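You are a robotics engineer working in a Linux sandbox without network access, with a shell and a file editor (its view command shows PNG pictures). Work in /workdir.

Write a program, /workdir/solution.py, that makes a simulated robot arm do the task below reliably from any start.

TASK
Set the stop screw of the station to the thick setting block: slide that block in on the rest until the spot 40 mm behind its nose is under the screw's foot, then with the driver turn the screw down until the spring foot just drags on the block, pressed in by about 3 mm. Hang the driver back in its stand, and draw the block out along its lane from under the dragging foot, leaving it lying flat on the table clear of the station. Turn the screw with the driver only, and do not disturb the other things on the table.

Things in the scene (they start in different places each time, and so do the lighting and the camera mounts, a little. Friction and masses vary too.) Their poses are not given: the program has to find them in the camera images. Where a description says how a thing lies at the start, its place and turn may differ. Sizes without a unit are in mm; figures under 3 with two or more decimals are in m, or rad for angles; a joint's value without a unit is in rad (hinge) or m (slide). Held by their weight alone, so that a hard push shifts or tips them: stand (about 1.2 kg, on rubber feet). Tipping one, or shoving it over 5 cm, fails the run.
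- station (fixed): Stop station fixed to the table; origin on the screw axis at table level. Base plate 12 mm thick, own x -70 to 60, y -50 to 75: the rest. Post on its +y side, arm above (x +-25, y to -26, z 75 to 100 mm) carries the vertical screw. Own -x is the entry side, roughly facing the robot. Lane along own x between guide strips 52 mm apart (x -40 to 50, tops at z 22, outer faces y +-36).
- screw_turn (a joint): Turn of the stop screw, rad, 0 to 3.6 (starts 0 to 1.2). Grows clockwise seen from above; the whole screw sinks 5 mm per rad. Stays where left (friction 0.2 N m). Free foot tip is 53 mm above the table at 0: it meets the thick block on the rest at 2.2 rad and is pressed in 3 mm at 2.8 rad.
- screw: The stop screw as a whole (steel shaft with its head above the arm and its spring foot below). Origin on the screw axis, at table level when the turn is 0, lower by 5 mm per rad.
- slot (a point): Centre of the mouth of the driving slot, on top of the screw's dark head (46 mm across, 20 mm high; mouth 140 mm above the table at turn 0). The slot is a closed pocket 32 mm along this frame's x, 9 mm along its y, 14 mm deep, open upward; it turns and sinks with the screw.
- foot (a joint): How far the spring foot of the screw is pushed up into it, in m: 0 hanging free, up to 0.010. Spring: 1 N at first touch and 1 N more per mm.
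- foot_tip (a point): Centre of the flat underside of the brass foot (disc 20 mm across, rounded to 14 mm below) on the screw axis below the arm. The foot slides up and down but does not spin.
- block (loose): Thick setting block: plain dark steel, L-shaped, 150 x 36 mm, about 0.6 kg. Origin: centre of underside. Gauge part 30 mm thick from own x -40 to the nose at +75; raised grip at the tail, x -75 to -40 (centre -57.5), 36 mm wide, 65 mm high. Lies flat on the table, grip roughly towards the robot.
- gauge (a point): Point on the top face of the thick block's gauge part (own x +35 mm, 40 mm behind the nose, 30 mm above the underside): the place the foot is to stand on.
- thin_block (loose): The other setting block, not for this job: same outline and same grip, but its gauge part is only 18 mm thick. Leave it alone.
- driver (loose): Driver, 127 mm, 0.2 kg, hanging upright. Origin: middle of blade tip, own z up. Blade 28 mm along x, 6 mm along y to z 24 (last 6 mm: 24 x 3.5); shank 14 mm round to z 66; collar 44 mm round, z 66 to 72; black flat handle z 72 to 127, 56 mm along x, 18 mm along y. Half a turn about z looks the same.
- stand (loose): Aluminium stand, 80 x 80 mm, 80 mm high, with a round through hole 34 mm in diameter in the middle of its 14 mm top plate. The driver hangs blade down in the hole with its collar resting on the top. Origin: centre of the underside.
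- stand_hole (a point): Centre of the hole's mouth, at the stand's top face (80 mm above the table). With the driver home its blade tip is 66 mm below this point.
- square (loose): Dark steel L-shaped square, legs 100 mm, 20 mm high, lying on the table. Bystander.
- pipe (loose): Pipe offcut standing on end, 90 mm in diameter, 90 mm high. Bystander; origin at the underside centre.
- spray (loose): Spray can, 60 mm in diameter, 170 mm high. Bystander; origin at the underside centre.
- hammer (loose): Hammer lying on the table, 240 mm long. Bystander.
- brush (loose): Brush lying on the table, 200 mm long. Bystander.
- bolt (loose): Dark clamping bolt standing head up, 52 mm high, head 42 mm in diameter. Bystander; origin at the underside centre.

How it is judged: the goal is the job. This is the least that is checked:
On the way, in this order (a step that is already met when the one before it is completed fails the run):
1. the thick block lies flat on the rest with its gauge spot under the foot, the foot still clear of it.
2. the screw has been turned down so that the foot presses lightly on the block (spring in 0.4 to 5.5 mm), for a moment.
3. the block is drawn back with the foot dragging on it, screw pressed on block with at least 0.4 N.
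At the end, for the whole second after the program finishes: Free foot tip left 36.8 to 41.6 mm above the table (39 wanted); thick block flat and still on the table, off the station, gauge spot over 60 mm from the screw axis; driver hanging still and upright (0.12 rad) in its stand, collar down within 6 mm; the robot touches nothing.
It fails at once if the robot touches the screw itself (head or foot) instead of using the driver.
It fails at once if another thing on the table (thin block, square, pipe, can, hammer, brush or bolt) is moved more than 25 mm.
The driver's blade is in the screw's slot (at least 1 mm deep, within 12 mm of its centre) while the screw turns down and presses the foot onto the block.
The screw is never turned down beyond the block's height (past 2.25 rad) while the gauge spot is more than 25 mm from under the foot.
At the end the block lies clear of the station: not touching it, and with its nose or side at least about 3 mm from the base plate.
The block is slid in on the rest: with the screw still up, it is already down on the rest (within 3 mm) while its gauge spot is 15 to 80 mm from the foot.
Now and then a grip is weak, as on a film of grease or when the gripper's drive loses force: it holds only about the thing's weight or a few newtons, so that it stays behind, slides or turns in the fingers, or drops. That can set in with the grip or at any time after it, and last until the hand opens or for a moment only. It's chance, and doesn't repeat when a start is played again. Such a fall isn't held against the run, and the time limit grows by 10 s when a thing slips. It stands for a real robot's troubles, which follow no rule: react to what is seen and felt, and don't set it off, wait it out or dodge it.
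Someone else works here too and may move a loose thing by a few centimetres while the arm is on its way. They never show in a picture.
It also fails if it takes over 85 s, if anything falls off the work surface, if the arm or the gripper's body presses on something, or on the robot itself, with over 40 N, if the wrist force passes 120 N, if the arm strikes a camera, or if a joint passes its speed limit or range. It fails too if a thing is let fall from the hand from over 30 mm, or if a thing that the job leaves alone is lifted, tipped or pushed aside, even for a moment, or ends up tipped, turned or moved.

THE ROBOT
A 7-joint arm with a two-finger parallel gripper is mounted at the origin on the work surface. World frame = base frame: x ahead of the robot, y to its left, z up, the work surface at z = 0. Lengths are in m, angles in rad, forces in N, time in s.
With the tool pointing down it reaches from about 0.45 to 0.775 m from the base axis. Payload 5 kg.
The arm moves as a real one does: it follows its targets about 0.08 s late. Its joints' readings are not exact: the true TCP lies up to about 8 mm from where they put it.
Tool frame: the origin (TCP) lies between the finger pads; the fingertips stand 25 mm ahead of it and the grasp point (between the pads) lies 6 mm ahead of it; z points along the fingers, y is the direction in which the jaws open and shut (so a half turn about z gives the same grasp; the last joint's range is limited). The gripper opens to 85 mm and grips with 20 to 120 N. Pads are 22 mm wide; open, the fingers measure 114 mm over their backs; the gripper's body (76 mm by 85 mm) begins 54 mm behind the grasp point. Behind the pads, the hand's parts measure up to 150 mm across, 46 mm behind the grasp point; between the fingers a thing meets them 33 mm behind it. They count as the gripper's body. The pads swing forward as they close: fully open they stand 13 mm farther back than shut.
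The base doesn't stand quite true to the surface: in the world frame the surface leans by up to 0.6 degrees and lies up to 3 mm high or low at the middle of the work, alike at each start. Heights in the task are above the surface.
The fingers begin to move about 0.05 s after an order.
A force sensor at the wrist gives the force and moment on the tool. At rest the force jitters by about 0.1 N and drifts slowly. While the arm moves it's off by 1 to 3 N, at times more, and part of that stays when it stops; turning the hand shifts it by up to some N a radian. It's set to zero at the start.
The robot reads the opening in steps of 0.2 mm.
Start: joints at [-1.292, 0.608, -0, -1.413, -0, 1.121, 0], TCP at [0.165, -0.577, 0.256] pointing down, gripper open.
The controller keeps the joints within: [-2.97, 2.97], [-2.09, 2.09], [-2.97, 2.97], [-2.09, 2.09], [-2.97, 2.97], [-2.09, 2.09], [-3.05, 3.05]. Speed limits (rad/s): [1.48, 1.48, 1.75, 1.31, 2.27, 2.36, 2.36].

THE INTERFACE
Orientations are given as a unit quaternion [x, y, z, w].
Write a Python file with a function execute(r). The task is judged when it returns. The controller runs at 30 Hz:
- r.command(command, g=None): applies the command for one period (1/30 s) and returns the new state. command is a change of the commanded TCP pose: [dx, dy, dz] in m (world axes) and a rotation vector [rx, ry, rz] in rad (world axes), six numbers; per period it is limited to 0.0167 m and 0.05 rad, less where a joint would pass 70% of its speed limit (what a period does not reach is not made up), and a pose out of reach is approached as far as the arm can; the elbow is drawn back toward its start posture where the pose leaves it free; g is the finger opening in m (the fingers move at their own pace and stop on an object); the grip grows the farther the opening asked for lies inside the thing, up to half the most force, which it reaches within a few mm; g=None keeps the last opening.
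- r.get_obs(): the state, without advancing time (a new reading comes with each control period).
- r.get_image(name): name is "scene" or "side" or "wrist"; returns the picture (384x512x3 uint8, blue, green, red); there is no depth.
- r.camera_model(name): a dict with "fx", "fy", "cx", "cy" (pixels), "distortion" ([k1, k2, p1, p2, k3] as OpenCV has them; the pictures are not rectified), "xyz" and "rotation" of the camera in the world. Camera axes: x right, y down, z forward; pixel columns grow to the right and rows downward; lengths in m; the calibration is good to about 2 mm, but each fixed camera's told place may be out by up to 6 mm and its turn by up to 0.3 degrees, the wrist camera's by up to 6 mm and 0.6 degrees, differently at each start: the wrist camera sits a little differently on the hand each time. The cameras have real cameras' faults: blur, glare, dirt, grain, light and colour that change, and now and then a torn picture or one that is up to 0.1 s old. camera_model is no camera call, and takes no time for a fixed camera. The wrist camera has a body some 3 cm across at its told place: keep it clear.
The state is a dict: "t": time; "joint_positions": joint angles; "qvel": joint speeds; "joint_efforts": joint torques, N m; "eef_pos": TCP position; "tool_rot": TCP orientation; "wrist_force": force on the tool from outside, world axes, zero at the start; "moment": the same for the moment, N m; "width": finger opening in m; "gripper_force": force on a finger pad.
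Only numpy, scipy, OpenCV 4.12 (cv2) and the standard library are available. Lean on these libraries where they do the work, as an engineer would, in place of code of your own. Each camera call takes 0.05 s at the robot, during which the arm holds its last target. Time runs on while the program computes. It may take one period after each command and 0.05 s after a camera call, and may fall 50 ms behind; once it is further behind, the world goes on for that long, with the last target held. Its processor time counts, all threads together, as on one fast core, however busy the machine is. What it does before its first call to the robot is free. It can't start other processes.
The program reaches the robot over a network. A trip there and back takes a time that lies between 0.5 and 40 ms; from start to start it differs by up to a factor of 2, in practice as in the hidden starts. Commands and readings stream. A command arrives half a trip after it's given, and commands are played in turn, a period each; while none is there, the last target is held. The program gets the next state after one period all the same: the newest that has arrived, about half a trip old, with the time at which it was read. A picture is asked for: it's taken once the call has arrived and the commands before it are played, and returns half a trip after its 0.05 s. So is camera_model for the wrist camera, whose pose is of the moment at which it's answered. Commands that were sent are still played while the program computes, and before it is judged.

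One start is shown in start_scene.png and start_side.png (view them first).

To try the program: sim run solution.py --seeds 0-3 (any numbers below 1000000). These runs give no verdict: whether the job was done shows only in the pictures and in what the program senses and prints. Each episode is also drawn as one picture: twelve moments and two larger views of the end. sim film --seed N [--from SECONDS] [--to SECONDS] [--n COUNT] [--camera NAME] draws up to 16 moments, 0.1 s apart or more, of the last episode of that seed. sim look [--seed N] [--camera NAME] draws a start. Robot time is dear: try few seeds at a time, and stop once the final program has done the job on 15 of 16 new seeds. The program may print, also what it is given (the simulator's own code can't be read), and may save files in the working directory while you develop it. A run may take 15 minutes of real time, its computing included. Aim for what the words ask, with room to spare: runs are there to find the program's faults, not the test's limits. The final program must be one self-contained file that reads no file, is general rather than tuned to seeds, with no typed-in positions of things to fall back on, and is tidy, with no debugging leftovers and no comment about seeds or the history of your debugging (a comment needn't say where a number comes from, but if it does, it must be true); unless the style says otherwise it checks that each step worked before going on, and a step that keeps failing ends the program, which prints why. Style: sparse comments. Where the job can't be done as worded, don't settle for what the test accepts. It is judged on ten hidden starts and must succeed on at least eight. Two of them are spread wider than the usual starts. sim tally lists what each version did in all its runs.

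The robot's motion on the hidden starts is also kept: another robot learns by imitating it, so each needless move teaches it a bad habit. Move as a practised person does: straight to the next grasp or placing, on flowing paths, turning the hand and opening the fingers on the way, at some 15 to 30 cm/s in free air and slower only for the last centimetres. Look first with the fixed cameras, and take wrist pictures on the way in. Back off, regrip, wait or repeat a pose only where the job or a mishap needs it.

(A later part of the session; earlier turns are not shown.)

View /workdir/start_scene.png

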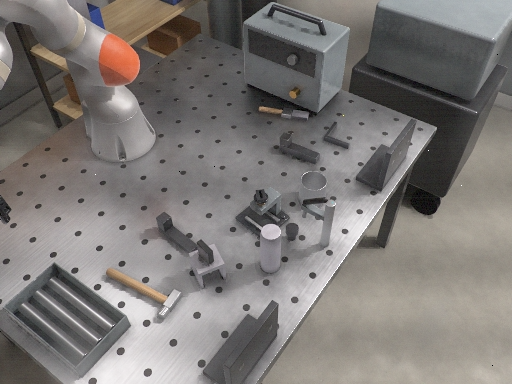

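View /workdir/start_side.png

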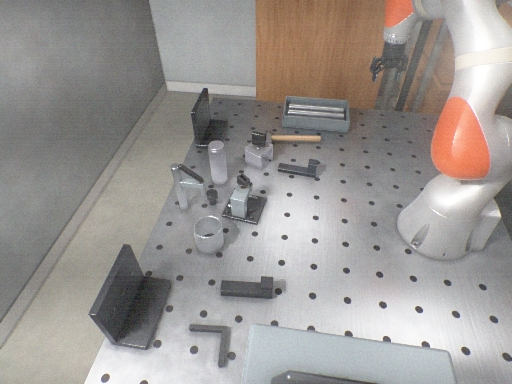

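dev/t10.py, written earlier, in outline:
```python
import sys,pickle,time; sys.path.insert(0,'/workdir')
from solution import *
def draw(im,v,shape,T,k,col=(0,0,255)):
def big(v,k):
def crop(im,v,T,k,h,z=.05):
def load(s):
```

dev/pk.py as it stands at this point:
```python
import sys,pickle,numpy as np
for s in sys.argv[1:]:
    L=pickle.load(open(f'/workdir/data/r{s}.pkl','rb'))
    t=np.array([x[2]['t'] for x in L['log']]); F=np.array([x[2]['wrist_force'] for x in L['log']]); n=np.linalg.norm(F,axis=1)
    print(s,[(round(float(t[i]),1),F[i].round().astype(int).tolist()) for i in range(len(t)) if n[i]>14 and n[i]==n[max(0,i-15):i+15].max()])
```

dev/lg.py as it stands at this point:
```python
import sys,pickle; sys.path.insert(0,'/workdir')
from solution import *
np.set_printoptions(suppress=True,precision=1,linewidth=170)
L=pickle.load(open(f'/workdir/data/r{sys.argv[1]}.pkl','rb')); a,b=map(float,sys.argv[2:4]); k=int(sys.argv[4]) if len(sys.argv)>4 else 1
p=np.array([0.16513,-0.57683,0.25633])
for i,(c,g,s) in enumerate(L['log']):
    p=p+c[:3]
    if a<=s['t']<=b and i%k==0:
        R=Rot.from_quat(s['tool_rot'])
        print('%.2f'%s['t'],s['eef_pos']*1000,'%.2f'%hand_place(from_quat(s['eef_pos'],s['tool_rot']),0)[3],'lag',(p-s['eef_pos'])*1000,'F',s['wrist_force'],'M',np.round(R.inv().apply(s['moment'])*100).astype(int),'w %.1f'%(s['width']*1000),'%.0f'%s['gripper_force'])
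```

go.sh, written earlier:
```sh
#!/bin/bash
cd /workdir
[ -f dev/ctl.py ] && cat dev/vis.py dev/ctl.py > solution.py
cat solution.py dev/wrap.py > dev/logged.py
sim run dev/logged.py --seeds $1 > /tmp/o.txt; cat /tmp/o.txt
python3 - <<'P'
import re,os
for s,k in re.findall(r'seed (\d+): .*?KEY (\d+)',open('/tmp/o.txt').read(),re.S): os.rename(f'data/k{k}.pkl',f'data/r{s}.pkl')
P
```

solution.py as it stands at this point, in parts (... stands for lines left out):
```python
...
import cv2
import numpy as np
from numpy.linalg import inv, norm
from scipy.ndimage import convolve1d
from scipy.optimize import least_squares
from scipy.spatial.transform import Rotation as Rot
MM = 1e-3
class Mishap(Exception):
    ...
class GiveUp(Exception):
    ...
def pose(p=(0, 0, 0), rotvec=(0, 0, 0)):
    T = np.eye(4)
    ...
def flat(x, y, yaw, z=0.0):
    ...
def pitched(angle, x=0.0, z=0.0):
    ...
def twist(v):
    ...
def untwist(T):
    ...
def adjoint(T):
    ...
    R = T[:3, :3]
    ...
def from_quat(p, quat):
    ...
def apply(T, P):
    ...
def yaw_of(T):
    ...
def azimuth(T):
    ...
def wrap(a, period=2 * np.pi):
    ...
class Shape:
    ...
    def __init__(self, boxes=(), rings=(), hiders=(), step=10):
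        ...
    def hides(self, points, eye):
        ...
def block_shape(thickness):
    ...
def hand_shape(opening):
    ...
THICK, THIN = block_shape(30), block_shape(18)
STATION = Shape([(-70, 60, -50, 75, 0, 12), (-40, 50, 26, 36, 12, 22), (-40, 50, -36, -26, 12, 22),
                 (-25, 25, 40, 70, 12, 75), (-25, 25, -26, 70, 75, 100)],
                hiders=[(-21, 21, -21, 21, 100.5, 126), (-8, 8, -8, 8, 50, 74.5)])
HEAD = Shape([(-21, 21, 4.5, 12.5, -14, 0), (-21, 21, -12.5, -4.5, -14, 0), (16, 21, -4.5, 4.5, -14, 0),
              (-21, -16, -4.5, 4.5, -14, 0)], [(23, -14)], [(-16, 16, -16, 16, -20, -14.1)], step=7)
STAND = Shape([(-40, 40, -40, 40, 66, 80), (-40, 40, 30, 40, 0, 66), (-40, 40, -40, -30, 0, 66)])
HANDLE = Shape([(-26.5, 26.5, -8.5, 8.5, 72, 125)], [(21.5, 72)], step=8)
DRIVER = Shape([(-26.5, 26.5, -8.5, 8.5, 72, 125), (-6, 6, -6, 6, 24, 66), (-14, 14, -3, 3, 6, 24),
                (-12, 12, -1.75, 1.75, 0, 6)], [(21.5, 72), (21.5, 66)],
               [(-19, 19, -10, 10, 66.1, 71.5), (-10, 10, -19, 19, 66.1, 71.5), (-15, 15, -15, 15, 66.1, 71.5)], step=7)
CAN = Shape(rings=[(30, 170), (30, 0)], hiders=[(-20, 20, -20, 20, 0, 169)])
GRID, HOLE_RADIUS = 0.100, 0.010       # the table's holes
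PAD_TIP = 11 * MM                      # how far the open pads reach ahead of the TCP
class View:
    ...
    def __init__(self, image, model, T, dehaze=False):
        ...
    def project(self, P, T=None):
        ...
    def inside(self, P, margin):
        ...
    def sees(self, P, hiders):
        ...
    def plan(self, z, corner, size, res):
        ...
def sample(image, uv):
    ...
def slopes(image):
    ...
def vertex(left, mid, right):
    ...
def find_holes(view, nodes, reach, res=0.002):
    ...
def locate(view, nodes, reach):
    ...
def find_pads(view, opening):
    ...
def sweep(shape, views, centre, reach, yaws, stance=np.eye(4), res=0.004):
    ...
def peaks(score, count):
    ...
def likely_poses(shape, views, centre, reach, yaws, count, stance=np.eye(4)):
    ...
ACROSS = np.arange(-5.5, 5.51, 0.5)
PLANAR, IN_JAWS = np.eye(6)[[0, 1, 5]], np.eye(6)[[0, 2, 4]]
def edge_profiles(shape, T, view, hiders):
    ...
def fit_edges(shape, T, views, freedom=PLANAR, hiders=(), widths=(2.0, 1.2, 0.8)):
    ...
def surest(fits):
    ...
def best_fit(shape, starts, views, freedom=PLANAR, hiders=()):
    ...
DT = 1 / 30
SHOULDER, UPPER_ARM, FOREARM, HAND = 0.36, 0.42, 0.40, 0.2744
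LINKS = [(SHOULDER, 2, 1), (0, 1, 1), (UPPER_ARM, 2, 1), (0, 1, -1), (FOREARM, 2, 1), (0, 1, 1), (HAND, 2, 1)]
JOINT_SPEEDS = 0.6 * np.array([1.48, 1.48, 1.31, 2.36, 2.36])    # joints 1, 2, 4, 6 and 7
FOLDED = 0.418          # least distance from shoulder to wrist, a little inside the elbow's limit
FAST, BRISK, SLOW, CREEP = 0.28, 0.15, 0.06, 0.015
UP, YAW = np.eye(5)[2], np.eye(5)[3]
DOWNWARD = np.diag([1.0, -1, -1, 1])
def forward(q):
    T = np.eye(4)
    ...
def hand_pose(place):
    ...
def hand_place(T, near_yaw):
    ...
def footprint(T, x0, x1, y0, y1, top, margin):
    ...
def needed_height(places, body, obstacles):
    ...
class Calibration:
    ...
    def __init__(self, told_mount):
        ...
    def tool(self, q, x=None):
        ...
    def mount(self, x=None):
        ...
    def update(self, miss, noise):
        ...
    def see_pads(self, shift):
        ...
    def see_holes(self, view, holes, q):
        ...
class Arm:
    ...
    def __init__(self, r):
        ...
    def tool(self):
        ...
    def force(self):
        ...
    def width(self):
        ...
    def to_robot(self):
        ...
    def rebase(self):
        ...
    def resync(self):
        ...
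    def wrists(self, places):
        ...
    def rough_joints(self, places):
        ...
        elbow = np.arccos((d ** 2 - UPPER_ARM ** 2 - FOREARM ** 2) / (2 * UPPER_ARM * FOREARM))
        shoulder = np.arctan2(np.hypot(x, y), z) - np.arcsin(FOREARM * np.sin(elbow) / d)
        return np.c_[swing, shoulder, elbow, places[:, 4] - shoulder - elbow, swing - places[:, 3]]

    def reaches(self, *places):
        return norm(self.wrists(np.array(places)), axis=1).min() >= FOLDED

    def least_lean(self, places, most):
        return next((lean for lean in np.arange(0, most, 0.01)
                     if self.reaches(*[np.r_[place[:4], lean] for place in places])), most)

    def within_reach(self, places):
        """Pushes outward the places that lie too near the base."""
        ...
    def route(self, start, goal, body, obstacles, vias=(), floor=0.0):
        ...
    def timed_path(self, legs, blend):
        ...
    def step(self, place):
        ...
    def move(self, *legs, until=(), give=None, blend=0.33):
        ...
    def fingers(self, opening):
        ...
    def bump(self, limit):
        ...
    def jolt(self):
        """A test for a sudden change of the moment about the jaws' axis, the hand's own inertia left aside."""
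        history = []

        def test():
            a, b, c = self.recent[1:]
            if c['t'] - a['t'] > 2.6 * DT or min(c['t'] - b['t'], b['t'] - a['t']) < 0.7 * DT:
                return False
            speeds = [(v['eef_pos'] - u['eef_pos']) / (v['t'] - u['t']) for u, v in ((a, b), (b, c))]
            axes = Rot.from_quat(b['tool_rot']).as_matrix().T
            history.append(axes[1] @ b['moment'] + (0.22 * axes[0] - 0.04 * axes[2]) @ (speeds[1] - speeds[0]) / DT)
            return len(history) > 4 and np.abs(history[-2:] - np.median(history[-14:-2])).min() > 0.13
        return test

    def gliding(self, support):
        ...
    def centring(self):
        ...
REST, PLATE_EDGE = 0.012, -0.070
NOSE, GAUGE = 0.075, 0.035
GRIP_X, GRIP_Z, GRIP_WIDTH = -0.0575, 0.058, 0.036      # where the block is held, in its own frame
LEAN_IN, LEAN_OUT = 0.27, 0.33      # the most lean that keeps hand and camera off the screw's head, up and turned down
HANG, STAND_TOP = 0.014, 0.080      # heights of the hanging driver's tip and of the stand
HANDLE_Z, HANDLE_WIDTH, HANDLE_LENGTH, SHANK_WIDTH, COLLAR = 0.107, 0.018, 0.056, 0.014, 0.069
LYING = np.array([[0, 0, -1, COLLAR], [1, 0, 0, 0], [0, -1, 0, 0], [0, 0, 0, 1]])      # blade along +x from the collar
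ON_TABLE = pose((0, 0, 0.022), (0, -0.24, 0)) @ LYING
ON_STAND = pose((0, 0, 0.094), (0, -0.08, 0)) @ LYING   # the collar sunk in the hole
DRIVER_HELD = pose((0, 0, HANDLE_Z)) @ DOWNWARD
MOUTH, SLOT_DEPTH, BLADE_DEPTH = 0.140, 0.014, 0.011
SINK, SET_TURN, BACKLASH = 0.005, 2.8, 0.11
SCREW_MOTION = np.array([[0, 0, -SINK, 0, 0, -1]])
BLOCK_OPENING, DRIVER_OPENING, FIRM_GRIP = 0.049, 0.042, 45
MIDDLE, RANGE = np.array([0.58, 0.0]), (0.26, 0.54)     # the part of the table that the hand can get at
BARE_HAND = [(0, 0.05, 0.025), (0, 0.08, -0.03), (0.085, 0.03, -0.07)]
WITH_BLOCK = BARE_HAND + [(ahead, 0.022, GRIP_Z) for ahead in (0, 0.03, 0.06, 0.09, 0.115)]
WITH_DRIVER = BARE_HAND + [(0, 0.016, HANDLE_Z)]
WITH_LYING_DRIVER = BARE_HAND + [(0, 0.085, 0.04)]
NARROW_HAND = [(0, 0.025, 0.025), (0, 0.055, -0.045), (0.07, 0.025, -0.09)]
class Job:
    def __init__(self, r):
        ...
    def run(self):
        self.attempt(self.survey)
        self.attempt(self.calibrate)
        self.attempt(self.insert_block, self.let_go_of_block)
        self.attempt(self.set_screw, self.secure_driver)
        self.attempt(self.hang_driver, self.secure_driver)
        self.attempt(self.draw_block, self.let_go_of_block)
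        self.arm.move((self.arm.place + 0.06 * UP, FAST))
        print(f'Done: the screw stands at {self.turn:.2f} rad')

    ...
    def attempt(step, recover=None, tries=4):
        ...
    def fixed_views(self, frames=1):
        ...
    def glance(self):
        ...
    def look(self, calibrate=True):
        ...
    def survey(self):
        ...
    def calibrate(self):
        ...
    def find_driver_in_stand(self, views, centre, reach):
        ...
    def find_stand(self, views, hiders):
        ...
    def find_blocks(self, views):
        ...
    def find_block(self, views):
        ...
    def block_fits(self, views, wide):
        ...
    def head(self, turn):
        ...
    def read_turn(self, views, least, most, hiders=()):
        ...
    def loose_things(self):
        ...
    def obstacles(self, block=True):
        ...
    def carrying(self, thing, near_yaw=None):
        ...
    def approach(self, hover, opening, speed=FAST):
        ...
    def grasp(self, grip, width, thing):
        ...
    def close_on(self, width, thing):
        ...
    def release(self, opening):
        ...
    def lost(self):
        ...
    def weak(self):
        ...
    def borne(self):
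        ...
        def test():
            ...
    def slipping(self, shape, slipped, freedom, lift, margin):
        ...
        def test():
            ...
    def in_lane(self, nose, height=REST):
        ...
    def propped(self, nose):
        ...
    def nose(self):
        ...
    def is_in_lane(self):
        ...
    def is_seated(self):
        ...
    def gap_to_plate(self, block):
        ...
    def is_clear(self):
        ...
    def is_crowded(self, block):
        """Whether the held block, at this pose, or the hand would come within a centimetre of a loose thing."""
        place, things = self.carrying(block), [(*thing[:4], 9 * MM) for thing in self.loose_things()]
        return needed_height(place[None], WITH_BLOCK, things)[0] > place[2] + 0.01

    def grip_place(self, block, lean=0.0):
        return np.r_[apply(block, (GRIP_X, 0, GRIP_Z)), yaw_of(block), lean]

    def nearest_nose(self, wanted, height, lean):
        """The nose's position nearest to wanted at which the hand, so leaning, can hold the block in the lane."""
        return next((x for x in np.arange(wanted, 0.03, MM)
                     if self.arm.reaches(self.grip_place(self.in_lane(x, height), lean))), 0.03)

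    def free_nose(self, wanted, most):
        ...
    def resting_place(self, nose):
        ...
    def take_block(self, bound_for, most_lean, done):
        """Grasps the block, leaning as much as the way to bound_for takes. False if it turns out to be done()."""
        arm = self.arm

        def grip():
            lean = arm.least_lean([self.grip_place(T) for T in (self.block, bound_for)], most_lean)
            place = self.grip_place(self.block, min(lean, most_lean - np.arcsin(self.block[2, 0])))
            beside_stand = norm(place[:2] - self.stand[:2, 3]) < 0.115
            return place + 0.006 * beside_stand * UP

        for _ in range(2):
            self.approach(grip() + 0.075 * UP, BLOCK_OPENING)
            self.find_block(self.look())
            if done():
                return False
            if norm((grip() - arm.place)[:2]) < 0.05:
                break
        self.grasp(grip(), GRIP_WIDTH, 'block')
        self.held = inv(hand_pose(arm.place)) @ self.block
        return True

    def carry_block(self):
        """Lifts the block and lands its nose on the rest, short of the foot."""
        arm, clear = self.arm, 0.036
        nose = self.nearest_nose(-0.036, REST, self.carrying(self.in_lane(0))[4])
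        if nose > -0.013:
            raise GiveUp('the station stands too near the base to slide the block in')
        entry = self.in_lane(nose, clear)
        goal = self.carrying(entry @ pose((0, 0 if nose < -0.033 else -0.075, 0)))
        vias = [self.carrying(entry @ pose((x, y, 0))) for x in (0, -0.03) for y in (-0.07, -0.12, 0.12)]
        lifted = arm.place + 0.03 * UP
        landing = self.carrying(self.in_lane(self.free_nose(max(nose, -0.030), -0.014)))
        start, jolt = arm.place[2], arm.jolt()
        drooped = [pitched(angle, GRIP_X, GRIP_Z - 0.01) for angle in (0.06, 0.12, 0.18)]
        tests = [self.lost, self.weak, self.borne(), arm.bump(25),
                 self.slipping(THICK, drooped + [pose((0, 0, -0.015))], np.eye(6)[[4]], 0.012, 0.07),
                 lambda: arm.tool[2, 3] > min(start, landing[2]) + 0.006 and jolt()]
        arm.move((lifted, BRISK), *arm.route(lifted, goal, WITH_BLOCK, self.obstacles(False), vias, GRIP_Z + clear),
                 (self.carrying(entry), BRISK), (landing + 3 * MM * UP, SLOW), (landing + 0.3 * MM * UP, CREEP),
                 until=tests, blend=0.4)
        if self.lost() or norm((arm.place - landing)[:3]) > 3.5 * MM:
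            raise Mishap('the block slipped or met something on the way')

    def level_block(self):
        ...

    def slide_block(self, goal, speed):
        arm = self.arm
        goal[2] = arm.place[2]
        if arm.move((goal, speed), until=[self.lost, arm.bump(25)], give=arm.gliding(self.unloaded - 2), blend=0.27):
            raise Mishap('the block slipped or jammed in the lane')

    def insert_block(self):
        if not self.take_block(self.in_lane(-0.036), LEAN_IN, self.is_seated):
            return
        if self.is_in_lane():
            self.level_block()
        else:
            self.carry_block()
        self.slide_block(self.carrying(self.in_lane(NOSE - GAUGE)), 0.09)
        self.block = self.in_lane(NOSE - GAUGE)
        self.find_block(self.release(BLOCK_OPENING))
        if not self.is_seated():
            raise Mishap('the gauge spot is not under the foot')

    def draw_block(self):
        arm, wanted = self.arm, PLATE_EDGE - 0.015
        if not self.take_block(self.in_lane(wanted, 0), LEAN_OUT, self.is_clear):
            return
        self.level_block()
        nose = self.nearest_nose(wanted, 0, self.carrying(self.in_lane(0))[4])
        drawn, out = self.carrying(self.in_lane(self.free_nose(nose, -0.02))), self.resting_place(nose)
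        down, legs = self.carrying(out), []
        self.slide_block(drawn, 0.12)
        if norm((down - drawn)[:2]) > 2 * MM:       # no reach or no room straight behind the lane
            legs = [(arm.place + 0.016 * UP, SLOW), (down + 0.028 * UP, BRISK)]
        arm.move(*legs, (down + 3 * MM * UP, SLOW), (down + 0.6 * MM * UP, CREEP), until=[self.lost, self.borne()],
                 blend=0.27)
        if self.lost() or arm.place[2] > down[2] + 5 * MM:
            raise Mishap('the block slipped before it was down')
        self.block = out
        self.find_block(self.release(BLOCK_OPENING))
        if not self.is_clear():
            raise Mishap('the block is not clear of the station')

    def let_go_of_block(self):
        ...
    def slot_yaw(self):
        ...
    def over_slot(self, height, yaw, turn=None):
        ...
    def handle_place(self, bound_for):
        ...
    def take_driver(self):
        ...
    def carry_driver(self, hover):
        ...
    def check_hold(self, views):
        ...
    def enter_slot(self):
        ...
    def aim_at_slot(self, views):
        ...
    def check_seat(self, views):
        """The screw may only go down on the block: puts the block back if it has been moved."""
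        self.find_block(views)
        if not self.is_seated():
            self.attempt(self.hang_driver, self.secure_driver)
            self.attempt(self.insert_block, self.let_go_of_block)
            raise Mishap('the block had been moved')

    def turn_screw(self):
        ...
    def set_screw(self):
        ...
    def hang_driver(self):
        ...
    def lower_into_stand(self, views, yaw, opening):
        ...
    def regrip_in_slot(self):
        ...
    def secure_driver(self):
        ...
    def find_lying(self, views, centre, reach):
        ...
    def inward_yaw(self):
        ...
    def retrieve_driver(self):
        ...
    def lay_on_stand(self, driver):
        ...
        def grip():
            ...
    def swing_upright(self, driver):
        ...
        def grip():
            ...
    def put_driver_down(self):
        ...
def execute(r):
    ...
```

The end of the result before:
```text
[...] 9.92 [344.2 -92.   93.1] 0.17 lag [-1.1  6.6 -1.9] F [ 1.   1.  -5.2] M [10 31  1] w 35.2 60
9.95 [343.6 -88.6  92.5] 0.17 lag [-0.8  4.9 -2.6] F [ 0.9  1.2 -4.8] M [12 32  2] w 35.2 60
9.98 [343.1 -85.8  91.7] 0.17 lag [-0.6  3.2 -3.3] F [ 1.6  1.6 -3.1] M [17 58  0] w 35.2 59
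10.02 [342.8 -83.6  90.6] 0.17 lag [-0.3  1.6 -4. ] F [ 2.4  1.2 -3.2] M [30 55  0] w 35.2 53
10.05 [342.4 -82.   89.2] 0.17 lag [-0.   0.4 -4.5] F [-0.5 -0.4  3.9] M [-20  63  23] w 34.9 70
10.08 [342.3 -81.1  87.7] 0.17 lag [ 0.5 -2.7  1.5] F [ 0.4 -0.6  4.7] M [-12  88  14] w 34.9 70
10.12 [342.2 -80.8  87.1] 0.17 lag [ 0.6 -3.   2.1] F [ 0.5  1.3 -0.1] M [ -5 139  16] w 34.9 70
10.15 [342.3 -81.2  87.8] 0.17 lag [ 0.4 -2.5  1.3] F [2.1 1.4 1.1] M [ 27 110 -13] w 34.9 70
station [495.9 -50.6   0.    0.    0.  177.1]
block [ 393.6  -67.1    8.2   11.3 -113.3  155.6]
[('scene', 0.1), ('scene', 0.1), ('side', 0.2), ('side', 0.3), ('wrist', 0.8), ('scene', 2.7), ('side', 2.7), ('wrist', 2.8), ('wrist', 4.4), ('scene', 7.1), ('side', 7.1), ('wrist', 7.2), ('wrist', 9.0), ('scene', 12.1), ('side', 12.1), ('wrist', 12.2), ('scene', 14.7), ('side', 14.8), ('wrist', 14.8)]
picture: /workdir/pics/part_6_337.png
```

```bash
cd /workdir/dev; cat > t26.py <<'P'
from t10 import *
np.set_printoptions(precision=3)
L,cal=load(337); c=cal.mount()[:3,3]; print('cam',c, cal.told_mount[:3,3])
def clear(nose,lean,turn=0,z=.012):
    H=hand_pose((nose-NOSE+GRIP_X,0,z+GRIP_Z,0,lean)); out=[]
    boxes=[((-.023,.12-.005*turn),(.023,.14-.005*turn)),((-.025,.075),(.025,.1))]
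    def d(P):
        P=np.atleast_2d(P)[:,[0,2]]
        return min(norm(P-np.clip(P,lo,hi),axis=1).min() for lo,hi in boxes)
    body=[(.038,0,-z) for z in np.arange(.048,.15,.004)]
    return round(1e3*(d(apply(H,c))-.015)), round(1e3*d(apply(H,body)))
for turn in (0,2.8):
  print('turn',turn)
  for lean in (0,.2,.27,.33,.4,.45,.5,.6):
    print(lean,[(n,clear(n*1e-3,lean,turn)) for n in (40,30,20,10,0,-15,-30,-45)])
P
python3 t26.py
```

```text
cam [ 0.075 -0.007 -0.119] [ 0.07  -0.007 -0.117]
turn 0
0 [(40, (34, 32)), (30, (34, 42)), (20, (36, 51)), (10, (40, 61)), (0, (45, 72)), (-15, (55, 86)), (-30, (66, 101)), (-45, (78, 116))]
0.2 [(40, (17, 16)), (30, (17, 26)), (20, (17, 36)), (10, (17, 46)), (0, (19, 55)), (-15, (27, 70)), (-30, (38, 85)), (-45, (50, 100))]
0.27 [(40, (10, 11)), (30, (10, 20)), (20, (10, 30)), (10, (10, 39)), (0, (10, 49)), (-15, (17, 63)), (-30, (28, 78)), (-45, (41, 92))]
0.33 [(40, (3, 5)), (30, (3, 15)), (20, (3, 24)), (10, (3, 33)), (0, (3, 43)), (-15, (9, 57)), (-30, (20, 71)), (-45, (33, 85))]
0.4 [(40, (-5, 0)), (30, (-5, 8)), (20, (-5, 17)), (10, (-5, 26)), (0, (-5, 36)), (-15, (-1, 49)), (-30, (11, 63)), (-45, (25, 77))]
0.45 [(40, (-9, 0)), (30, (-11, 4)), (20, (-11, 12)), (10, (-11, 21)), (0, (-11, 30)), (-15, (-8, 44)), (-30, (6, 57)), (-45, (20, 71))]
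0.5 [(40, (-8, 0)), (30, (-15, 0)), (20, (-15, 7)), (10, (-15, 16)), (0, (-15, 25)), (-15, (-13, 38)), (-30, (2, 51)), (-45, (17, 64))]
0.6 [(40, (-1, 0)), (30, (-11, 0)), (20, (-15, 0)), (10, (-15, 5)), (0, (-15, 13)), (-15, (-15, 25)), (-30, (-5, 38)), (-45, (10, 50))]
turn 2.8
0 [(40, (48, 32)), (30, (48, 42)), (20, (49, 51)), (10, (52, 61)), (0, (57, 72)), (-15, (65, 86)), (-30, (75, 101)), (-45, (86, 116))]
0.2 [(40, (31, 19)), (30, (31, 29)), (20, (31, 39)), (10, (31, 48)), (0, (32, 58)), (-15, (38, 73)), (-30, (47, 88)), (-45, (58, 102))]
0.27 [(40, (24, 14)), (30, (24, 24)), (20, (24, 33)), (10, (24, 43)), (0, (24, 53)), (-15, (29, 67)), (-30, (37, 82)), (-45, (48, 96))]
0.33 [(40, (17, 10)), (30, (17, 19)), (20, (17, 29)), (10, (17, 38)), (0, (17, 47)), (-15, (20, 62)), (-30, (29, 76)), (-45, (40, 90))]
0.4 [(40, (9, 4)), (30, (9, 13)), (20, (9, 23)), (10, (9, 32)), (0, (9, 41)), (-15, (11, 55)), (-30, (19, 69)), (-45, (31, 82))]
0.45 [(40, (4, 0)), (30, (3, 9)), (20, (3, 18)), (10, (3, 27)), (0, (3, 36)), (-15, (4, 50)), (-30, (12, 63)), (-45, (25, 77))]
0.5 [(40, (-1, 0)), (30, (-3, 5)), (20, (-3, 14)), (10, (-3, 22)), (0, (-3, 31)), (-15, (-3, 44)), (-30, (6, 58)), (-45, (19, 71))]
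0.6 [(40, (-1, 0)), (30, (-11, 0)), (20, (-15, 4)), (10, (-15, 13)), (0, (-15, 21)), (-15, (-15, 33)), (-30, (-5, 46)), (-45, (10, 58))]
```

```bash
cd /workdir && python3 - <<'P'
for fn in ('solution.py','dev/solution_dbg.py'):
    s=open(fn).read()
    def rep(a,b):
        global s
        assert s.count(a)==1,a
        s=s.replace(a,b)
    rep("""            lean = arm.least_lean([self.grip_place(T) for T in (self.block, bound_for)], most_lean)
            place = self.grip_place(self.block, min(lean, most_lean - np.arcsin(self.block[2, 0])))
""","""            here, tilt = self.grip_place(self.block), np.arcsin(self.block[2, 0])
            under_arm = self.is_in_lane() and self.nose()[0] > -0.025
            lean = max(arm.least_lean([here, self.grip_place(bound_for)], most_lean - tilt),
                       arm.least_lean([here], most_lean + (-0.07 if under_arm else 0.06)))
            place = self.grip_place(self.block, lean)
            if norm(arm.within_reach(place[None]) - place) > 0.012:
                raise GiveUp('the block lies too near the base to be grasped')
""")
    rep("""        if self.is_in_lane():
            self.level_block()
""","""        if self.carrying(self.in_lane(0))[4] > LEAN_IN + 0.02:
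            self.set_block_aside()
            raise Mishap('the block could only be held too steeply and was set aside')
        if self.is_in_lane():
            self.level_block()
""")
    rep("""        down = self.carrying(out)
        arm.move(*legs, (down + 3 * MM * UP, SLOW)""" if False else """        arm.move(*legs, (down + 3 * MM * UP, SLOW), (down + 0.6 * MM * UP, CREEP), until=[self.lost, self.borne()],
                 blend=0.27)
        if self.lost() or arm.place[2] > down[2] + 5 * MM:
            raise Mishap('the block slipped before it was down')
        self.block = out
        self.find_block(self.release(BLOCK_OPENING))
""","""        self.put_block(out, legs)
""")
    rep("""    def insert_block(self):
""","""    def put_block(self, block, legs):
        arm, down = self.arm, self.carrying(block)
        arm.move(*legs, (down + 3 * MM * UP, SLOW), (down + 0.6 * MM * UP, CREEP),
                 until=[self.lost, self.borne(), arm.bump(25)], blend=0.27)
        if self.lost() or norm((arm.place - down)[:3]) > 5 * MM:
            raise Mishap('the block slipped before it was down')
        self.block = block
        self.find_block(self.release(BLOCK_OPENING))

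    def set_block_aside(self):
        \"\"\"Lays the block beside the plate, far enough from the base to be taken with less lean.\"\"\"
        aside = self.resting_place(0)
        raised = flat(*self.block[:2, 3], yaw_of(self.block))
        across = aside @ pose((min(self.nose()[0], 0), 0, 0))
        self.put_block(aside, [(self.carrying(T) + 0.027 * UP, speed)
                               for T, speed in [(raised, SLOW), (across, BRISK), (aside, BRISK)]])

    def insert_block(self):
""")
    rep("self.attempt(self.insert_block, self.let_go_of_block)\n        self.attempt(self.set","self.attempt(self.insert_block, self.let_go_of_block, tries=5)\n        self.attempt(self.set")
    open(fn,'w').write(s)
P
awk 'length>120{print FNR": "$0}' solution.py; grep -n "def least_lean" -A3 solution.py; grep -n "def draw_block" -A20 solution.py; dev/go.sh 337 ""; cd dev; python3 pk.py 337
```

```text
484:    def least_lean(self, places, most):
485-        return next((lean for lean in np.arange(0, most, 0.01)
486-                     if self.reaches(*[np.r_[place[:4], lean] for place in places])), most)
487-
1025:    def draw_block(self):
1026-        arm, wanted = self.arm, PLATE_EDGE - 0.015
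1027-        if not self.take_block(self.in_lane(wanted, 0), LEAN_OUT, self.is_clear):
1028-            return
1029-        self.level_block()
1030-        nose = self.nearest_nose(wanted, 0, self.carrying(self.in_lane(0))[4])
1031-        drawn, out = self.carrying(self.in_lane(self.free_nose(nose, -0.02))), self.resting_place(nose)
1032-        down, legs = self.carrying(out), []
1033-        self.slide_block(drawn, 0.12)
1034-        if norm((down - drawn)[:2]) > 2 * MM:       # no reach or no room straight behind the lane
1035-            legs = [(arm.place + 0.016 * UP, SLOW), (down + 0.028 * UP, BRISK)]
1036-        self.put_block(out, legs)
1037-        if not self.is_clear():
1038-            raise Mishap('the block is not clear of the station')
1039-
1040-    def let_go_of_block(self):
1041-        """Sets down what is left in the fingers, pressing a drooping block flat, and looks where it lies."""
1042-        arm = self.arm
1043-        if self.held is None:
1044-            return
1045-        if not self.lost() and needed_height(arm.place[None], WITH_BLOCK[3:], self.loose_things())[0]:
seed 337: ran (31.32 s, 1.04 s of it while the program computed)
  peaks (forces smoothed over 0.04 s; joint_speed as a share of its limit): {'wrist_N': 8.56, 'joint_speed': 0.59}
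  printed:
      0.5 DBG stand 0.78 0.79 [0.6122 0.2948 0.     0.     0.     0.3143] [0.0002 0.0007 0.014  0.     0.     0.2598]
      0.7 DBG blocks [1.6653 1.2361 1.2045]
      0.7 DBG turn 0.206 0.68
      2.8 DBG block False 0.76 [ 0.9702 -0.3227  0.      0.      0.      2.9518]
      4.4 DBG glance [0.69 0.62 0.57 0.49 0.5 ] 4.1
      7.7 DBG block False 0.67 [-0.3891 -0.9809  0.      0.      0.      2.9227]
     10.2 DBG stand 0.7 0.75 [0.6123 0.2943 0.     0.     0.     0.3198] [ 0.0001 -0.0001  0.014   0.      0.      0.2666]
     11.9 DBG glance [0.56 0.51 0.49 0.41] 1.1
     14.1 DBG hold 0.61 [ 0.9164  0.2538 -6.5079]
     14.2 DBG block False 0.71 [-0.2102  0.1853  0.      0.      0.     -6.2628]
     14.2 DBG turn 0.149 0.71
     14.2 DBG aim 0.77 0.2 -0.1 0.001
     15.5 DBG depth 0.01100000000000001
     18.2 DBG turn 2.755 0.63
     18.9 DBG glance [0.61 0.52 0.51 0.53] 0.4
     20.8 DBG hold 0.57 [-1.5611  0.6401 23.6974]
     20.9 DBG empty stand 0.78 [-0.275   0.0714  0.      0.      0.     -2.8979]
     22.4 DBG hung 0.0006000000000000033
     22.7 DBG stand 0.55 0.76 [0.6124 0.2943 0.     0.     0.     0.3197] [-0.0003  0.0001  0.014   0.      0.      1.4138]
     25.3 DBG block False 0.74 [-0.2465 -0.2397  0.      0.      0.      4.1643]
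     29.4 DBG block False 0.72 [1.3547 0.085  0.     0.     0.     3.3355]
     30.0 Done: the screw stands at 2.75 rad
    KEY 1233127
seed 337 drawn, picture: /workdir/pics/film_100_337.png
1 run
337 []
```

```bash
cd /workdir/dev; python3 lg.py 337 4.0 7.6 5 | cut -c1-75; python3 lg.py 337 26 28 5 | cut -c1-90
```

```text
4.14 [ 397.4 -313.    57.2] 0.11 lag [ 0.  -0.1  2.5] F [ 0.9 -0.1 -5.6] M 
4.31 [ 397.1 -312.8   66.1] 0.11 lag [-0.2  1.3 10.3] F [ 0.7 -0.4 -7.2] M 
4.54 [ 394.8 -304.    85.1] 0.11 lag [-3.5 14.3  6.1] F [ 1.9 -3.9 -5.2] M 
4.71 [ 386.5 -270.4   92.4] 0.12 lag [-6.3 23.7  0.7] F [ 1.6 -0.9 -5.4] M 
4.88 [ 374.8 -225.5   93.1] 0.14 lag [-6.6 24.2  0.2] F [ 0.8  0.3 -6.4] M 
5.04 [ 363.1 -181.1   93.3] 0.16 lag [-5.5 21.2  0.2] F [ 1.6  0.5 -5.9] M 
5.21 [ 354.3 -145.3   93.5] 0.17 lag [-3.  14.7  0.2] F [ 0.   1.  -5.7] M 
5.38 [ 349.1 -119.1   93.6] 0.17 lag [-2.4 13.2  0.2] F [ 1.1 -0.  -5.4] M 
5.54 [344.8 -95.4  93.3] 0.17 lag [-1.8  9.7 -1.3] F [ 1.   0.7 -5. ] M [10
5.71 [342.3 -82.   88.8] 0.17 lag [-0.4  1.9 -4.5] F [ 1.   1.  -5.2] M [11
5.88 [341.8 -80.   79.8] 0.17 lag [ 0.1  0.  -4.4] F [ 1.4  0.  -6.1] M [ 1
6.04 [341.7 -80.   72.9] 0.17 lag [ 0.1 -0.1 -1.8] F [ 1.  -0.1 -6.3] M [ 0
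6.21 [341.7 -80.   70.5] 0.17 lag [ 0.1 -0.  -0.2] F [ 0.9  0.2 -5.4] M [ 2
6.38 [341.8 -80.   70.1] 0.17 lag [0.4 0.  0. ] F [ 0.6 -0.1 -3.3] M [ 6 40
6.54 [344.8 -79.5  70.1] 0.17 lag [6.  1.  0.1] F [-0.8 -0.2 -3.2] M [ 4 30
6.71 [357.5 -77.3  70.2] 0.17 lag [8.  1.4 0. ] F [ 0.2 -0.1 -3.6] M [ 4 38
6.88 [372.2 -74.6  70.2] 0.17 lag [8.  1.5 0.1] F [ 0.2 -0.2 -2.6] M [ 6 38
7.04 [386.9 -71.9  70.2] 0.17 lag [8.  1.5 0.1] F [-0.1 -0.1 -0.1] M [10 21
7.21 [401.  -69.3  70.3] 0.17 lag [4.8 0.9 0.1] F [ 0.4 -0.3 -0.9] M [ 7 30
7.38 [406.5 -68.2  70.4] 0.17 lag [0.3 0.1 0. ] F [ 0.2 -0.3 -0.7] M [ 8 26
26.10 [405.9 -68.1  74.1] 0.17 lag [ 0.1 -0.  -3. ] F [ 0.9 -0.2 -0.8] M [ 0 38  1] w 48.9
26.27 [405.9 -68.1  70.8] 0.17 lag [ 0.1 -0.  -0.1] F [ 0.9 -0.3 -0.2] M [ 1 34  1] w 48.9
26.43 [406.  -68.2  70.9] 0.17 lag [-0.1  0.  -0.1] F [ 1.2 -0.1  7.8] M [ -6 -10   7] w 3
26.60 [405.8 -68.2  70.9] 0.17 lag [-2.7 -0.4  0.1] F [5.2 0.4 0.7] M [-8 88  5] w 35.2 60
26.77 [396.3 -69.7  70.9] 0.17 lag [-10.1  -1.7  -0. ] F [ 4.2  1.6 -3.4] M [-7 95  4] w 3
26.93 [377.3 -73.   70.7] 0.17 lag [-10.8  -1.9  -0. ] F [ 3.3  0.6 -2.8] M [-9 87  4] w 3
27.10 [357.5 -76.4  70.6] 0.17 lag [-10.7  -1.8  -0. ] F [ 0.2  0.3 -3.8] M [-1 51  2] w 3
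27.27 [338.  -79.8  70.4] 0.17 lag [-8.4 -1.5  0. ] F [ 0.4  0.1 -3.8] M [-2 58  4] w 35.2
27.43 [327.1 -81.8  70.4] 0.17 lag [-0.9 -0.2  0. ] F [ 0.3  0.1 -3.9] M [ 0 55  3] w 35.2
27.60 [326.2 -82.   70.9] 0.17 lag [ 0.  -0.1  2.2] F [ 0.8 -0.1 -6.6] M [-1 42  1] w 35.2
27.77 [326.1 -82.1  77.1] 0.17 lag [ 0.2 -0.6  5.1] F [ 0.9  0.5 -6.3] M [ 1 45  2] w 35.2
27.93 [327.1 -87.3  84.8] 0.17 lag [ 1.7 -9.8  1.4] F [ 0.7  2.  -5.2] M [17 44  0] w 35.2
```

```bash
cd /workdir; dev/go.sh 337 "('carry_block',1,1.65,0.07,0.037,True),('slide_block',2,0.65,0.3,0.038,False)"; cd dev; python3 pk.py 337; cd ..; sim film --seed 337 --from 5.5 --to 20.5 --n 16 --camera side
```

```text
seed 337: ran (8.47 s, 0.78 s of it while the program computed)
  peaks (forces smoothed over 0.04 s; joint_speed as a share of its limit): {'wrist_N': 105.1, 'joint_speed': 0.47}
  printed:
      0.5 DBG stand 0.78 0.79 [0.6122 0.2948 0.     0.     0.     0.3143] [0.0002 0.0007 0.014  0.     0.     0.2598]
      0.7 DBG blocks [1.6653 1.2361 1.2045]
      0.7 DBG turn 0.206 0.68
      2.8 DBG block False 0.75 [ 0.5218 -0.136   0.      0.      0.      3.0709]
      4.0 INJECT ('carry_block', 1, 1.65, 0.07, 0.037, True)
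      4.4 DBG glance [0.69 0.61 0.58 0.5  0.51] 3.3
      5.9 insert_block: the block slipped or met something on the way
      7.2 DBG block True 0.79 [   5.569    -0.9197    8.7989   -0.6724 -119.4276   11.0171]
      7.2 Stopped: the block lies too near the base to be grasped
    KEY 1233127
seed 337 drawn, picture: /workdir/pics/film_101_337.png
1 run
337 [(3.9, [-2, 7, 12]), (5.9, [1, 1, 147])]
picture: /workdir/pics/part_7_337.png
```

```bash
cd /workdir/dev; python3 lg.py 337 5.55 6.5 1; python3 - <<'P'
from t10 import *
L,cal=load(337); v=L['vars']
print(untwist(inv(v['station'])@v['block'])*1e3, apply(inv(v['station'])@v['block'],(NOSE,0,0))*1e3, apply(v['block'],(GRIP_X,0,GRIP_Z))*1e3)
P
```

```text
5.58 [343.6 -92.1  93.4] 0.17 lag [-1.5  8.  -2. ] F [ 1.1  0.7 -5.3] M [11 32  1] w 35.2 60
5.61 [342.9 -88.7  92.8] 0.17 lag [-1.2  6.3 -2.7] F [ 0.5  1.7 -5.7] M [13 32  0] w 35.2 60
5.64 [342.5 -86.   91.9] 0.17 lag [-0.9  4.6 -3.4] F [ 0.5  1.4 -5. ] M [14 33  0] w 35.2 60
5.67 [342.1 -84.   90.7] 0.17 lag [-0.6  3.1 -4. ] F [ 1.2  1.2 -5.3] M [11 32  1] w 35.2 60
5.71 [341.8 -82.6  89.3] 0.17 lag [-0.3  1.9 -4.5] F [ 1.   1.  -5.2] M [11 33  0] w 35.2 60
5.74 [341.7 -81.7  87.7] 0.17 lag [-0.3  1.  -4.9] F [1.7 0.5 0.7] M [ 5 30  1] w 36.7 0
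5.78 [341.5 -81.1  85.9] 0.17 lag [-0.2  0.5 -5.1] F [0.9 0.4 0.3] M [ 2 28  2] w 36.9 0
5.81 [341.4 -80.8  84. ] 0.17 lag [-0.   0.2 -5. ] F [-1.6 -1.4  1.8] M [-15 -25   5] w 34.1 58
5.84 [341.3 -80.7  82.2] 0.17 lag [ 0.1  0.1 -4.8] F [-1.3 -0.5  3.4] M [ 3 -7  1] w 34.1 62
5.88 [341.2 -80.8  80.9] 0.17 lag [0.1 0.  1.3] F [  1.4   1.1 146.5] M [  78 -742   -7] w 34.1 78
5.91 [341.3 -80.8  81.1] 0.17 lag [0.  0.1 1.1] F [ -1.1   3.  106.2] M [ 126 -569   -8] w 34.1 73
5.94 [341.3 -80.8  81.7] 0.17 lag [ 0.  -0.1 -0.6] F [-3.   1.5 31.1] M [  80 -173   -5] w 34.1 65
5.97 [341.3 -80.8  81.8] 0.17 lag [ 0.  -0.1 -0.8] F [-1.8  1.4 26.5] M [  71 -121   -5] w 34.1 64
6.01 [341.3 -80.8  81.7] 0.17 lag [ 0.  -0.1 -0.7] F [-1.3  2.5 36.9] M [  94 -166   -7] w 34.1 66
6.04 [341.3 -80.8  81.5] 0.17 lag [ 0.  -0.1 -0.4] F [ 1.3 -0.1 -0.4] M [ 0 31  2] w 37.6 0
6.08 [341.3 -80.8  81.2] 0.17 lag [-0.1 -0.  -0.2] F [ 1.1  0.  -0.3] M [ 0 30  2] w 42.4 0
6.11 [341.3 -80.9  81.1] 0.17 lag [-0.  -0.  -0.1] F [ 1.1 -0.2 -0.3] M [ 0 29  1] w 47.3 0
6.14 [341.3 -80.8  81.1] 0.17 lag [-0. -0. -0.] F [ 1.2 -0.   0.1] M [ 1 30  2] w 48.8 0
6.17 [341.3 -80.9  81.1] 0.17 lag [ 0.  -0.   0.1] F [ 1.1 -0.  -0.3] M [ 1 29  4] w 48.9 0
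6.21 [341.3 -80.9  81.1] 0.17 lag [ 0.  -0.   0.4] F [ 1.   0.2 -0.3] M [ 0 30  1] w 48.9 0
6.24 [341.3 -80.9  81.1] 0.17 lag [-0.  -0.   1.1] F [ 1.  -0.2 -0.6] M [ 0 30  3] w 48.9 0
6.28 [341.2 -80.9  81.4] 0.17 lag [ 0.  -0.   2.5] F [ 1.3 -0.1 -1. ] M [ 0 31  1] w 48.9 0
6.31 [341.2 -80.9  82.1] 0.17 lag [ 0.  -0.1  4.6] F [ 1.2  0.3 -1. ] M [ 1 32  2] w 48.9 0
6.34 [341.2 -80.9  83.4] 0.17 lag [ 0.  -0.1  7.2] F [ 0.6 -0.2 -1.9] M [ 1 33  2] w 48.9 0
6.38 [341.1 -80.9  85.6] 0.17 lag [ 0.1 -0.1 10.2] F [ 1.  -0.  -1.7] M [ 1 34  2] w 48.9 0
6.41 [341.  -80.9  88.8] 0.17 lag [ 0.1 -0.2 13.1] F [ 1.1  0.5 -2.4] M [-1 32  2] w 48.9 0
6.44 [341.  -80.9  93.1] 0.17 lag [ 0.1 -0.1 15.3] F [ 1.1  0.2 -3.1] M [ 0 34  2] w 48.9 0
6.47 [341.  -81.   98.4] 0.17 lag [ 0.1 -0.1 16.5] F [ 0.8 -0.4 -2.2] M [-1 33  2] w 48.9 0
[ -96.7   -1.     8.8   -0.7 -119.4   11.1] [-22.2  -0.2  17.7] [338.  -80.6  59.5]
```

```bash
cd /workdir/dev; python3 - <<'P'
import pickle,numpy as np
for s in [1,2,3,4,5,6,7,8,9,10,11,20,21,22,23,24,25,26,27,204,205,315,337]:
    L=pickle.load(open(f'../data/r{s}.pkl','rb')); S=[x[2] for x in L['log']]
    i0=next(i for i,x in enumerate(S) if x['gripper_force']>50); z0=S[i0]['eef_pos'][2]
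    i1=next(i for i in range(i0,len(S)) if S[i]['eef_pos'][2]>z0+.006)
    zs=[]; 
    for i in range(i1,len(S)):
        if S[i]['gripper_force']<30 or (i>i1+15 and S[i]['eef_pos'][2]<z0+.018): break
        zs.append(S[i]['wrist_force'][2])
    j=[min(np.array(zs[k-2:k])-np.median(zs[max(0,k-14):k-2])) for k in range(5,len(zs)+1)]
    print(s,len(zs),'max rise %.1f'%max(j or [0]),'weight %.1f'%np.median(zs))
P
```

```text
1 35 max rise 1.8 weight -6.1
2 16 max rise 4.3 weight -5.9
3 78 max rise 3.1 weight -7.4
4 45 max rise 2.0 weight -4.8
5 64 max rise 0.8 weight -7.4
6 16 max rise 7.9 weight 4.2
7 66 max rise 1.9 weight -4.3
8 37 max rise 2.6 weight -6.4
9 49 max rise 1.9 weight -5.4
10 22 max rise 5.5 weight -5.8
11 16 max rise 3.7 weight -6.4
20 41 max rise 3.3 weight -5.9
21 43 max rise 2.0 weight -7.1
22 53 max rise 2.8 weight -6.0
23 61 max rise 2.9 weight -6.6
24 49 max rise 2.5 weight -7.2
25 59 max rise 1.9 weight -4.9
26 47 max rise 2.3 weight -6.7
27 31 max rise 2.2 weight -7.1
204 48 max rise 3.2 weight -6.4
205 40 max rise 2.6 weight -6.1
315 51 max rise 5.1 weight -6.2
337 42 max rise 2.3 weight -5.4
```

```bash
cd /workdir/dev; python3 - <<'P'
import pickle,numpy as np
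DT=1/30
for m in (1.5,2,2.5):
  o=[]
  for s in [1,3,4,5,7,8,9,20,21,22,23,24,25,26,27,204,205,315,2,6,10,11,337]:
    L=pickle.load(open(f'../data/r{s}.pkl','rb')); S=[x[2] for x in L['log']]
    i0=next(i for i,x in enumerate(S) if x['gripper_force']>50); z0=S[i0]['eef_pos'][2]
    i1=next(i for i in range(i0,len(S)) if S[i]['eef_pos'][2]>z0+.006)
    h=[];j=[0]
    for i in range(i1,len(S)):
        a,b,c=S[i-2:i+1]
        if (i>i1+15 and c['eef_pos'][2]<z0+.018) or L['log'][i][1]>.03 and s!=337 or s==337 and c['t']>5.82: break
        if c['t'] - a['t'] > 2.6 * DT or min(c['t'] - b['t'], b['t'] - a['t']) < 0.7 * DT: continue
        sp=[(v['eef_pos'] - u['eef_pos']) / (v['t'] - u['t']) for u, v in ((a, b), (b, c))]
        h.append(b['wrist_force'][2]+m*(sp[1]-sp[0])[2]/DT)
        if len(h)>4: j.append(min(np.array(h[-2:])-np.median(h[-14:-2])))
    o.append('%d:%.1f'%(s,max(j)))
  print(m,*o)
P
```

```text
1.5 1:1.0 3:1.7 4:1.4 5:0.6 7:1.2 8:1.5 9:0.8 20:2.2 21:1.1 22:1.5 23:1.7 24:1.2 25:0.9 26:0.8 27:1.6 204:2.2 205:1.5 315:2.2 2:0.0 6:0.0 10:1.0 11:0.3 337:5.6
2 1:0.6 3:1.3 4:0.9 5:0.8 7:1.1 8:1.1 9:0.6 20:1.6 21:1.0 22:1.2 23:1.3 24:0.7 25:0.9 26:0.7 27:1.2 204:1.7 205:1.0 315:1.3 2:0.0 6:0.0 10:0.5 11:0.2 337:5.6
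2.5 1:0.4 3:0.8 4:0.6 5:0.9 7:0.8 8:0.7 9:0.5 20:1.2 21:1.0 22:1.1 23:0.9 24:0.5 25:0.9 26:0.9 27:0.7 204:1.4 205:0.8 315:0.6 2:0.0 6:0.0 10:0.3 11:0.1 337:5.6
```

```bash
cd /workdir && python3 - <<'P'
for fn in ('solution.py','dev/solution_dbg.py'):
    s=open(fn).read()
    def rep(a,b):
        global s
        assert s.count(a)==1,a
        s=s.replace(a,b)
    rep('''"""A test for a sudden change of the moment about the jaws' axis, the hand's own inertia left aside."""''',
        '''"""A test for a sudden change of the weight or of the moment about the jaws' axis, inertia left aside."""''')
    rep("""            speeds = [(v['eef_pos'] - u['eef_pos']) / (v['t'] - u['t']) for u, v in ((a, b), (b, c))]
            axes = Rot.from_quat(b['tool_rot']).as_matrix().T
            history.append(axes[1] @ b['moment'] + (0.22 * axes[0] - 0.04 * axes[2]) @ (speeds[1] - speeds[0]) / DT)
            return len(history) > 4 and np.abs(history[-2:] - np.median(history[-14:-2])).min() > 0.13
""","""            before, after = [(v['eef_pos'] - u['eef_pos']) / (v['t'] - u['t']) for u, v in ((a, b), (b, c))]
            push, axes = (after - before) / DT, Rot.from_quat(b['tool_rot']).as_matrix().T
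            history.append((b['wrist_force'][2] + 2.5 * push[2],
                            axes[1] @ b['moment'] + (0.22 * axes[0] - 0.04 * axes[2]) @ push))
            return len(history) > 4 and (np.abs(history[-2:] - np.median(history[-14:-2], 0)) > (3.5, 0.13)).all(0).any()
""".replace("""            return len(history) > 4 and (np.abs(history[-2:] - np.median(history[-14:-2], 0)) > (3.5, 0.13)).all(0).any()
""","""            if len(history) < 5:
                return False
            return (np.abs(history[-2:] - np.median(history[-14:-2], 0)).min(0) > (3.5, 0.13)).any()
"""))
    rep("""            under_arm = self.is_in_lane() and self.nose()[0] > -0.025
            lean = max(arm.least_lean([here, self.grip_place(bound_for)], most_lean - tilt),
                       arm.least_lean([here], most_lean + (-0.07 if under_arm else 0.06)))
            place = self.grip_place(self.block, lean)
            if norm(arm.within_reach(place[None]) - place) > 0.012:
                raise GiveUp('the block lies too near the base to be grasped')
            beside_stand = norm(place[:2] - self.stand[:2, 3]) < 0.115
            return place + 0.006 * beside_stand * UP
""","""            lean = max(arm.least_lean([here, self.grip_place(bound_for)], most_lean - tilt),
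                       arm.least_lean([here], self.steepest_lean(here)))
            beside_stand = norm(here[:2] - self.stand[:2, 3]) < 0.115
            return self.grip_place(self.block, lean) + 0.006 * beside_stand * UP
""")
    rep("""        self.grasp(grip(), GRIP_WIDTH, 'block')
        self.held = inv(hand_pose(arm.place)) @ self.block
        return True
""","""        place = grip()
        if norm(arm.within_reach(place[None]) - place) > 0.012:
            raise GiveUp('the block lies too near the base to be grasped')
        self.grasp(place, GRIP_WIDTH, 'block')
        self.held = inv(hand_pose(arm.place)) @ self.block
        if self.carrying(bound_for)[4] > most_lean + 0.02:
            self.set_block_aside()
            raise Mishap('the block could only be held too steeply and was set aside')
        return True
""")
    rep("""        if self.carrying(self.in_lane(0))[4] > LEAN_IN + 0.02:
            self.set_block_aside()
            raise Mishap('the block could only be held too steeply and was set aside')
""","")
    rep("""    def nearest_nose(self""","""    def steepest_lean(self, place):
        \"\"\"The most that the hand may lean at a place without bringing its camera near the screw's head.\"\"\"
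        for lean in np.arange(0.36, 0, -0.01):
            camera = hand_pose(np.r_[place[:4], lean]) @ self.arm.cal.mount()
            x, y, z = (camera - self.head(self.turn))[:3, 3]
            if np.hypot(max(np.hypot(x, y) - 0.023, 0), max(z, 0)) > 0.025:
                return lean
        return 0.0

    def nearest_nose(self""")
    open(fn,'w').write(s)
P
awk 'length>120{print FNR": "$0}' solution.py;  dev/go.sh 337 "('carry_block',1,1.65,0.07,0.037,True),('slide_block',2,0.65,0.3,0.038,False)"; cd dev; python3 pk.py 337; cd ..; sim film --seed 337 --from 5.5 --to 17.5 --n 16 --camera side
```

```text
seed 337: stopped at 36.94 s: the force at the wrist passed 120 N (36.94 s, 1.19 s of it while the program computed)
  peaks (forces smoothed over 0.04 s; joint_speed as a share of its limit): {'wrist_N': 127.5, 'joint_speed': 0.59}
  printed:
      0.5 DBG stand 0.78 0.79 [0.6122 0.2948 0.     0.     0.     0.3143] [0.0002 0.0007 0.014  0.     0.     0.2598]
      0.7 DBG blocks [1.6653 1.2361 1.2045]
      0.7 DBG turn 0.206 0.68
      2.8 DBG block False 0.76 [ 0.3464 -0.1909  0.      0.      0.      2.1678]
      3.9 INJECT ('carry_block', 1, 1.65, 0.07, 0.037, True)
      4.4 DBG glance [0.65 0.64 0.58 0.5  0.47] 0.1
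      5.8 insert_block: the block slipped or met something on the way
      7.1 DBG block True 0.78 [   5.194    -1.1414    8.8975   -1.2951 -119.4241   21.1485]
     10.5 DBG block False 0.73 [-1.0348 -0.0619  0.      0.      0.     -0.5611]
     10.5 insert_block: the block could only be held too steeply and was set aside
     11.4 DBG block False 0.79 [-0.5624 -0.1555  0.      0.      0.      2.5761]
     13.0 DBG glance [0.67 0.65 0.6  0.56 0.51] 2.0
     15.8 DBG block False 0.67 [-0.0929 -0.4959  0.      0.      0.     10.6747]
     18.3 DBG stand 0.7 0.75 [0.6123 0.2943 0.     0.     0.     0.3196] [-0.0003 -0.0002  0.014   0.      0.      0.2786]
     20.0 DBG glance [0.54 0.52 0.46 0.4 ] 0.6
     22.2 DBG hold 0.58 [  2.2215   0.6464 -16.1029]
     22.3 DBG block False 0.71 [ 0.2426 -0.0402  0.      0.      0.     -1.4614]
     22.3 DBG turn 0.149 0.71
     22.3 DBG aim 0.77 0.2 0.1 0.017
     23.6 DBG depth 0.01100000000000001
     26.3 DBG turn 2.723 0.64
     27.1 DBG glance [0.63 0.61 0.55 0.53] 1.0
     29.0 DBG hold 0.58 [1.3241 1.0682 1.2979]
     29.0 DBG empty stand 0.78 [-0.2452  0.0259  0.      0.      0.     -2.47  ]
     30.6 DBG hung 0.0006000000000000033
     30.9 DBG stand 0.54 0.77 [0.6123 0.2943 0.     0.     0.     0.3184] [-0.0004 -0.001   0.014   0.      0.      1.4349]
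     33.5 DBG block False 0.75 [ 0.2036  0.2578  0.      0.      0.     -7.9973]
     34.6 INJECT ('slide_block', 2, 0.65, 0.3, 0.038, False)
seed 337 drawn, picture: /workdir/pics/film_102_337.png
1 run
337 [(3.9, [-2, 7, 12]), (5.9, [1, 1, 147])]
picture: /workdir/pics/part_8_337.png
```

```bash
cd /workdir && python3 - <<'P'
for fn in ('solution.py','dev/solution_dbg.py'):
    s=open(fn).read()
    def rep(a,b):
        global s
        assert s.count(a)==1,a
        s=s.replace(a,b)
    rep("""        arm, down = self.arm, self.carrying(block)
        arm.move(*legs, (down + 3 * MM * UP, SLOW), (down + 0.6 * MM * UP, CREEP),
                 until=[self.lost, self.borne(), arm.bump(25)], blend=0.27)
""","""        \"\"\"Sets the block down, gently enough for one that has sunk in the fingers and lands early.\"\"\"
        arm, down = self.arm, self.carrying(block)
        arm.move(*legs, *[(down + 0.016 * UP, SLOW)] * bool(legs), (down + 0.6 * MM * UP, 0.02),
                 until=[self.lost, self.borne(), arm.bump(25)], blend=0.27)
""".replace("""        arm.move(*legs, *[(down + 0.016 * UP, SLOW)] * bool(legs), (down + 0.6 * MM * UP, 0.02),
                 until=[self.lost, self.borne(), arm.bump(25)], blend=0.27)
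""","""        if legs:
            legs = [*legs, (down + 0.017 * UP, SLOW)]
        arm.move(*legs, (down + 0.6 * MM * UP, 0.02), until=[self.lost, self.borne(), arm.bump(25)], blend=0.27)
"""))
    rep("(landing + 3 * MM * UP, SLOW)","(landing + 3 * MM * UP, 0.04)")
    open(fn,'w').write(s)
P
awk 'length>120{print FNR": "$0}' solution.py;  dev/go.sh 337 "('slide_block',2,0.65,0.3,0.038,False)" | tail -12; grep peaks /tmp/o.txt; cd dev; python3 pk.py 337
```

```text
     20.9 DBG hold 0.58 [0.7474 0.9585 0.2091]
     20.9 DBG empty stand 0.78 [-0.2828  0.0331  0.      0.      0.     -2.7588]
     22.5 DBG hung 0.0006000000000000033
     22.8 DBG stand 0.56 0.77 [0.6123 0.2944 0.     0.     0.     0.3196] [-0.0002 -0.0004  0.014   0.      0.      1.4368]
     25.3 DBG block False 0.74 [0.1759 0.0201 0.     0.     0.     8.3784]
     26.4 INJECT ('slide_block', 2, 0.65, 0.3, 0.038, False)
     28.9 draw_block: the block slipped before it was down
     30.2 DBG block True 0.79 [14.1356 -0.2806  0.      0.      0.     -3.4182]
     30.8 Done: the screw stands at 2.76 rad
    KEY 1233127
seed 337 drawn, picture: /workdir/pics/film_103_337.png
1 run
  peaks (forces smoothed over 0.04 s; joint_speed as a share of its limit): {'wrist_N': 48.58, 'joint_speed': 0.59}
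337 [(27.5, [3, 1, 20]), (28.9, [2, 3, 62])]
```

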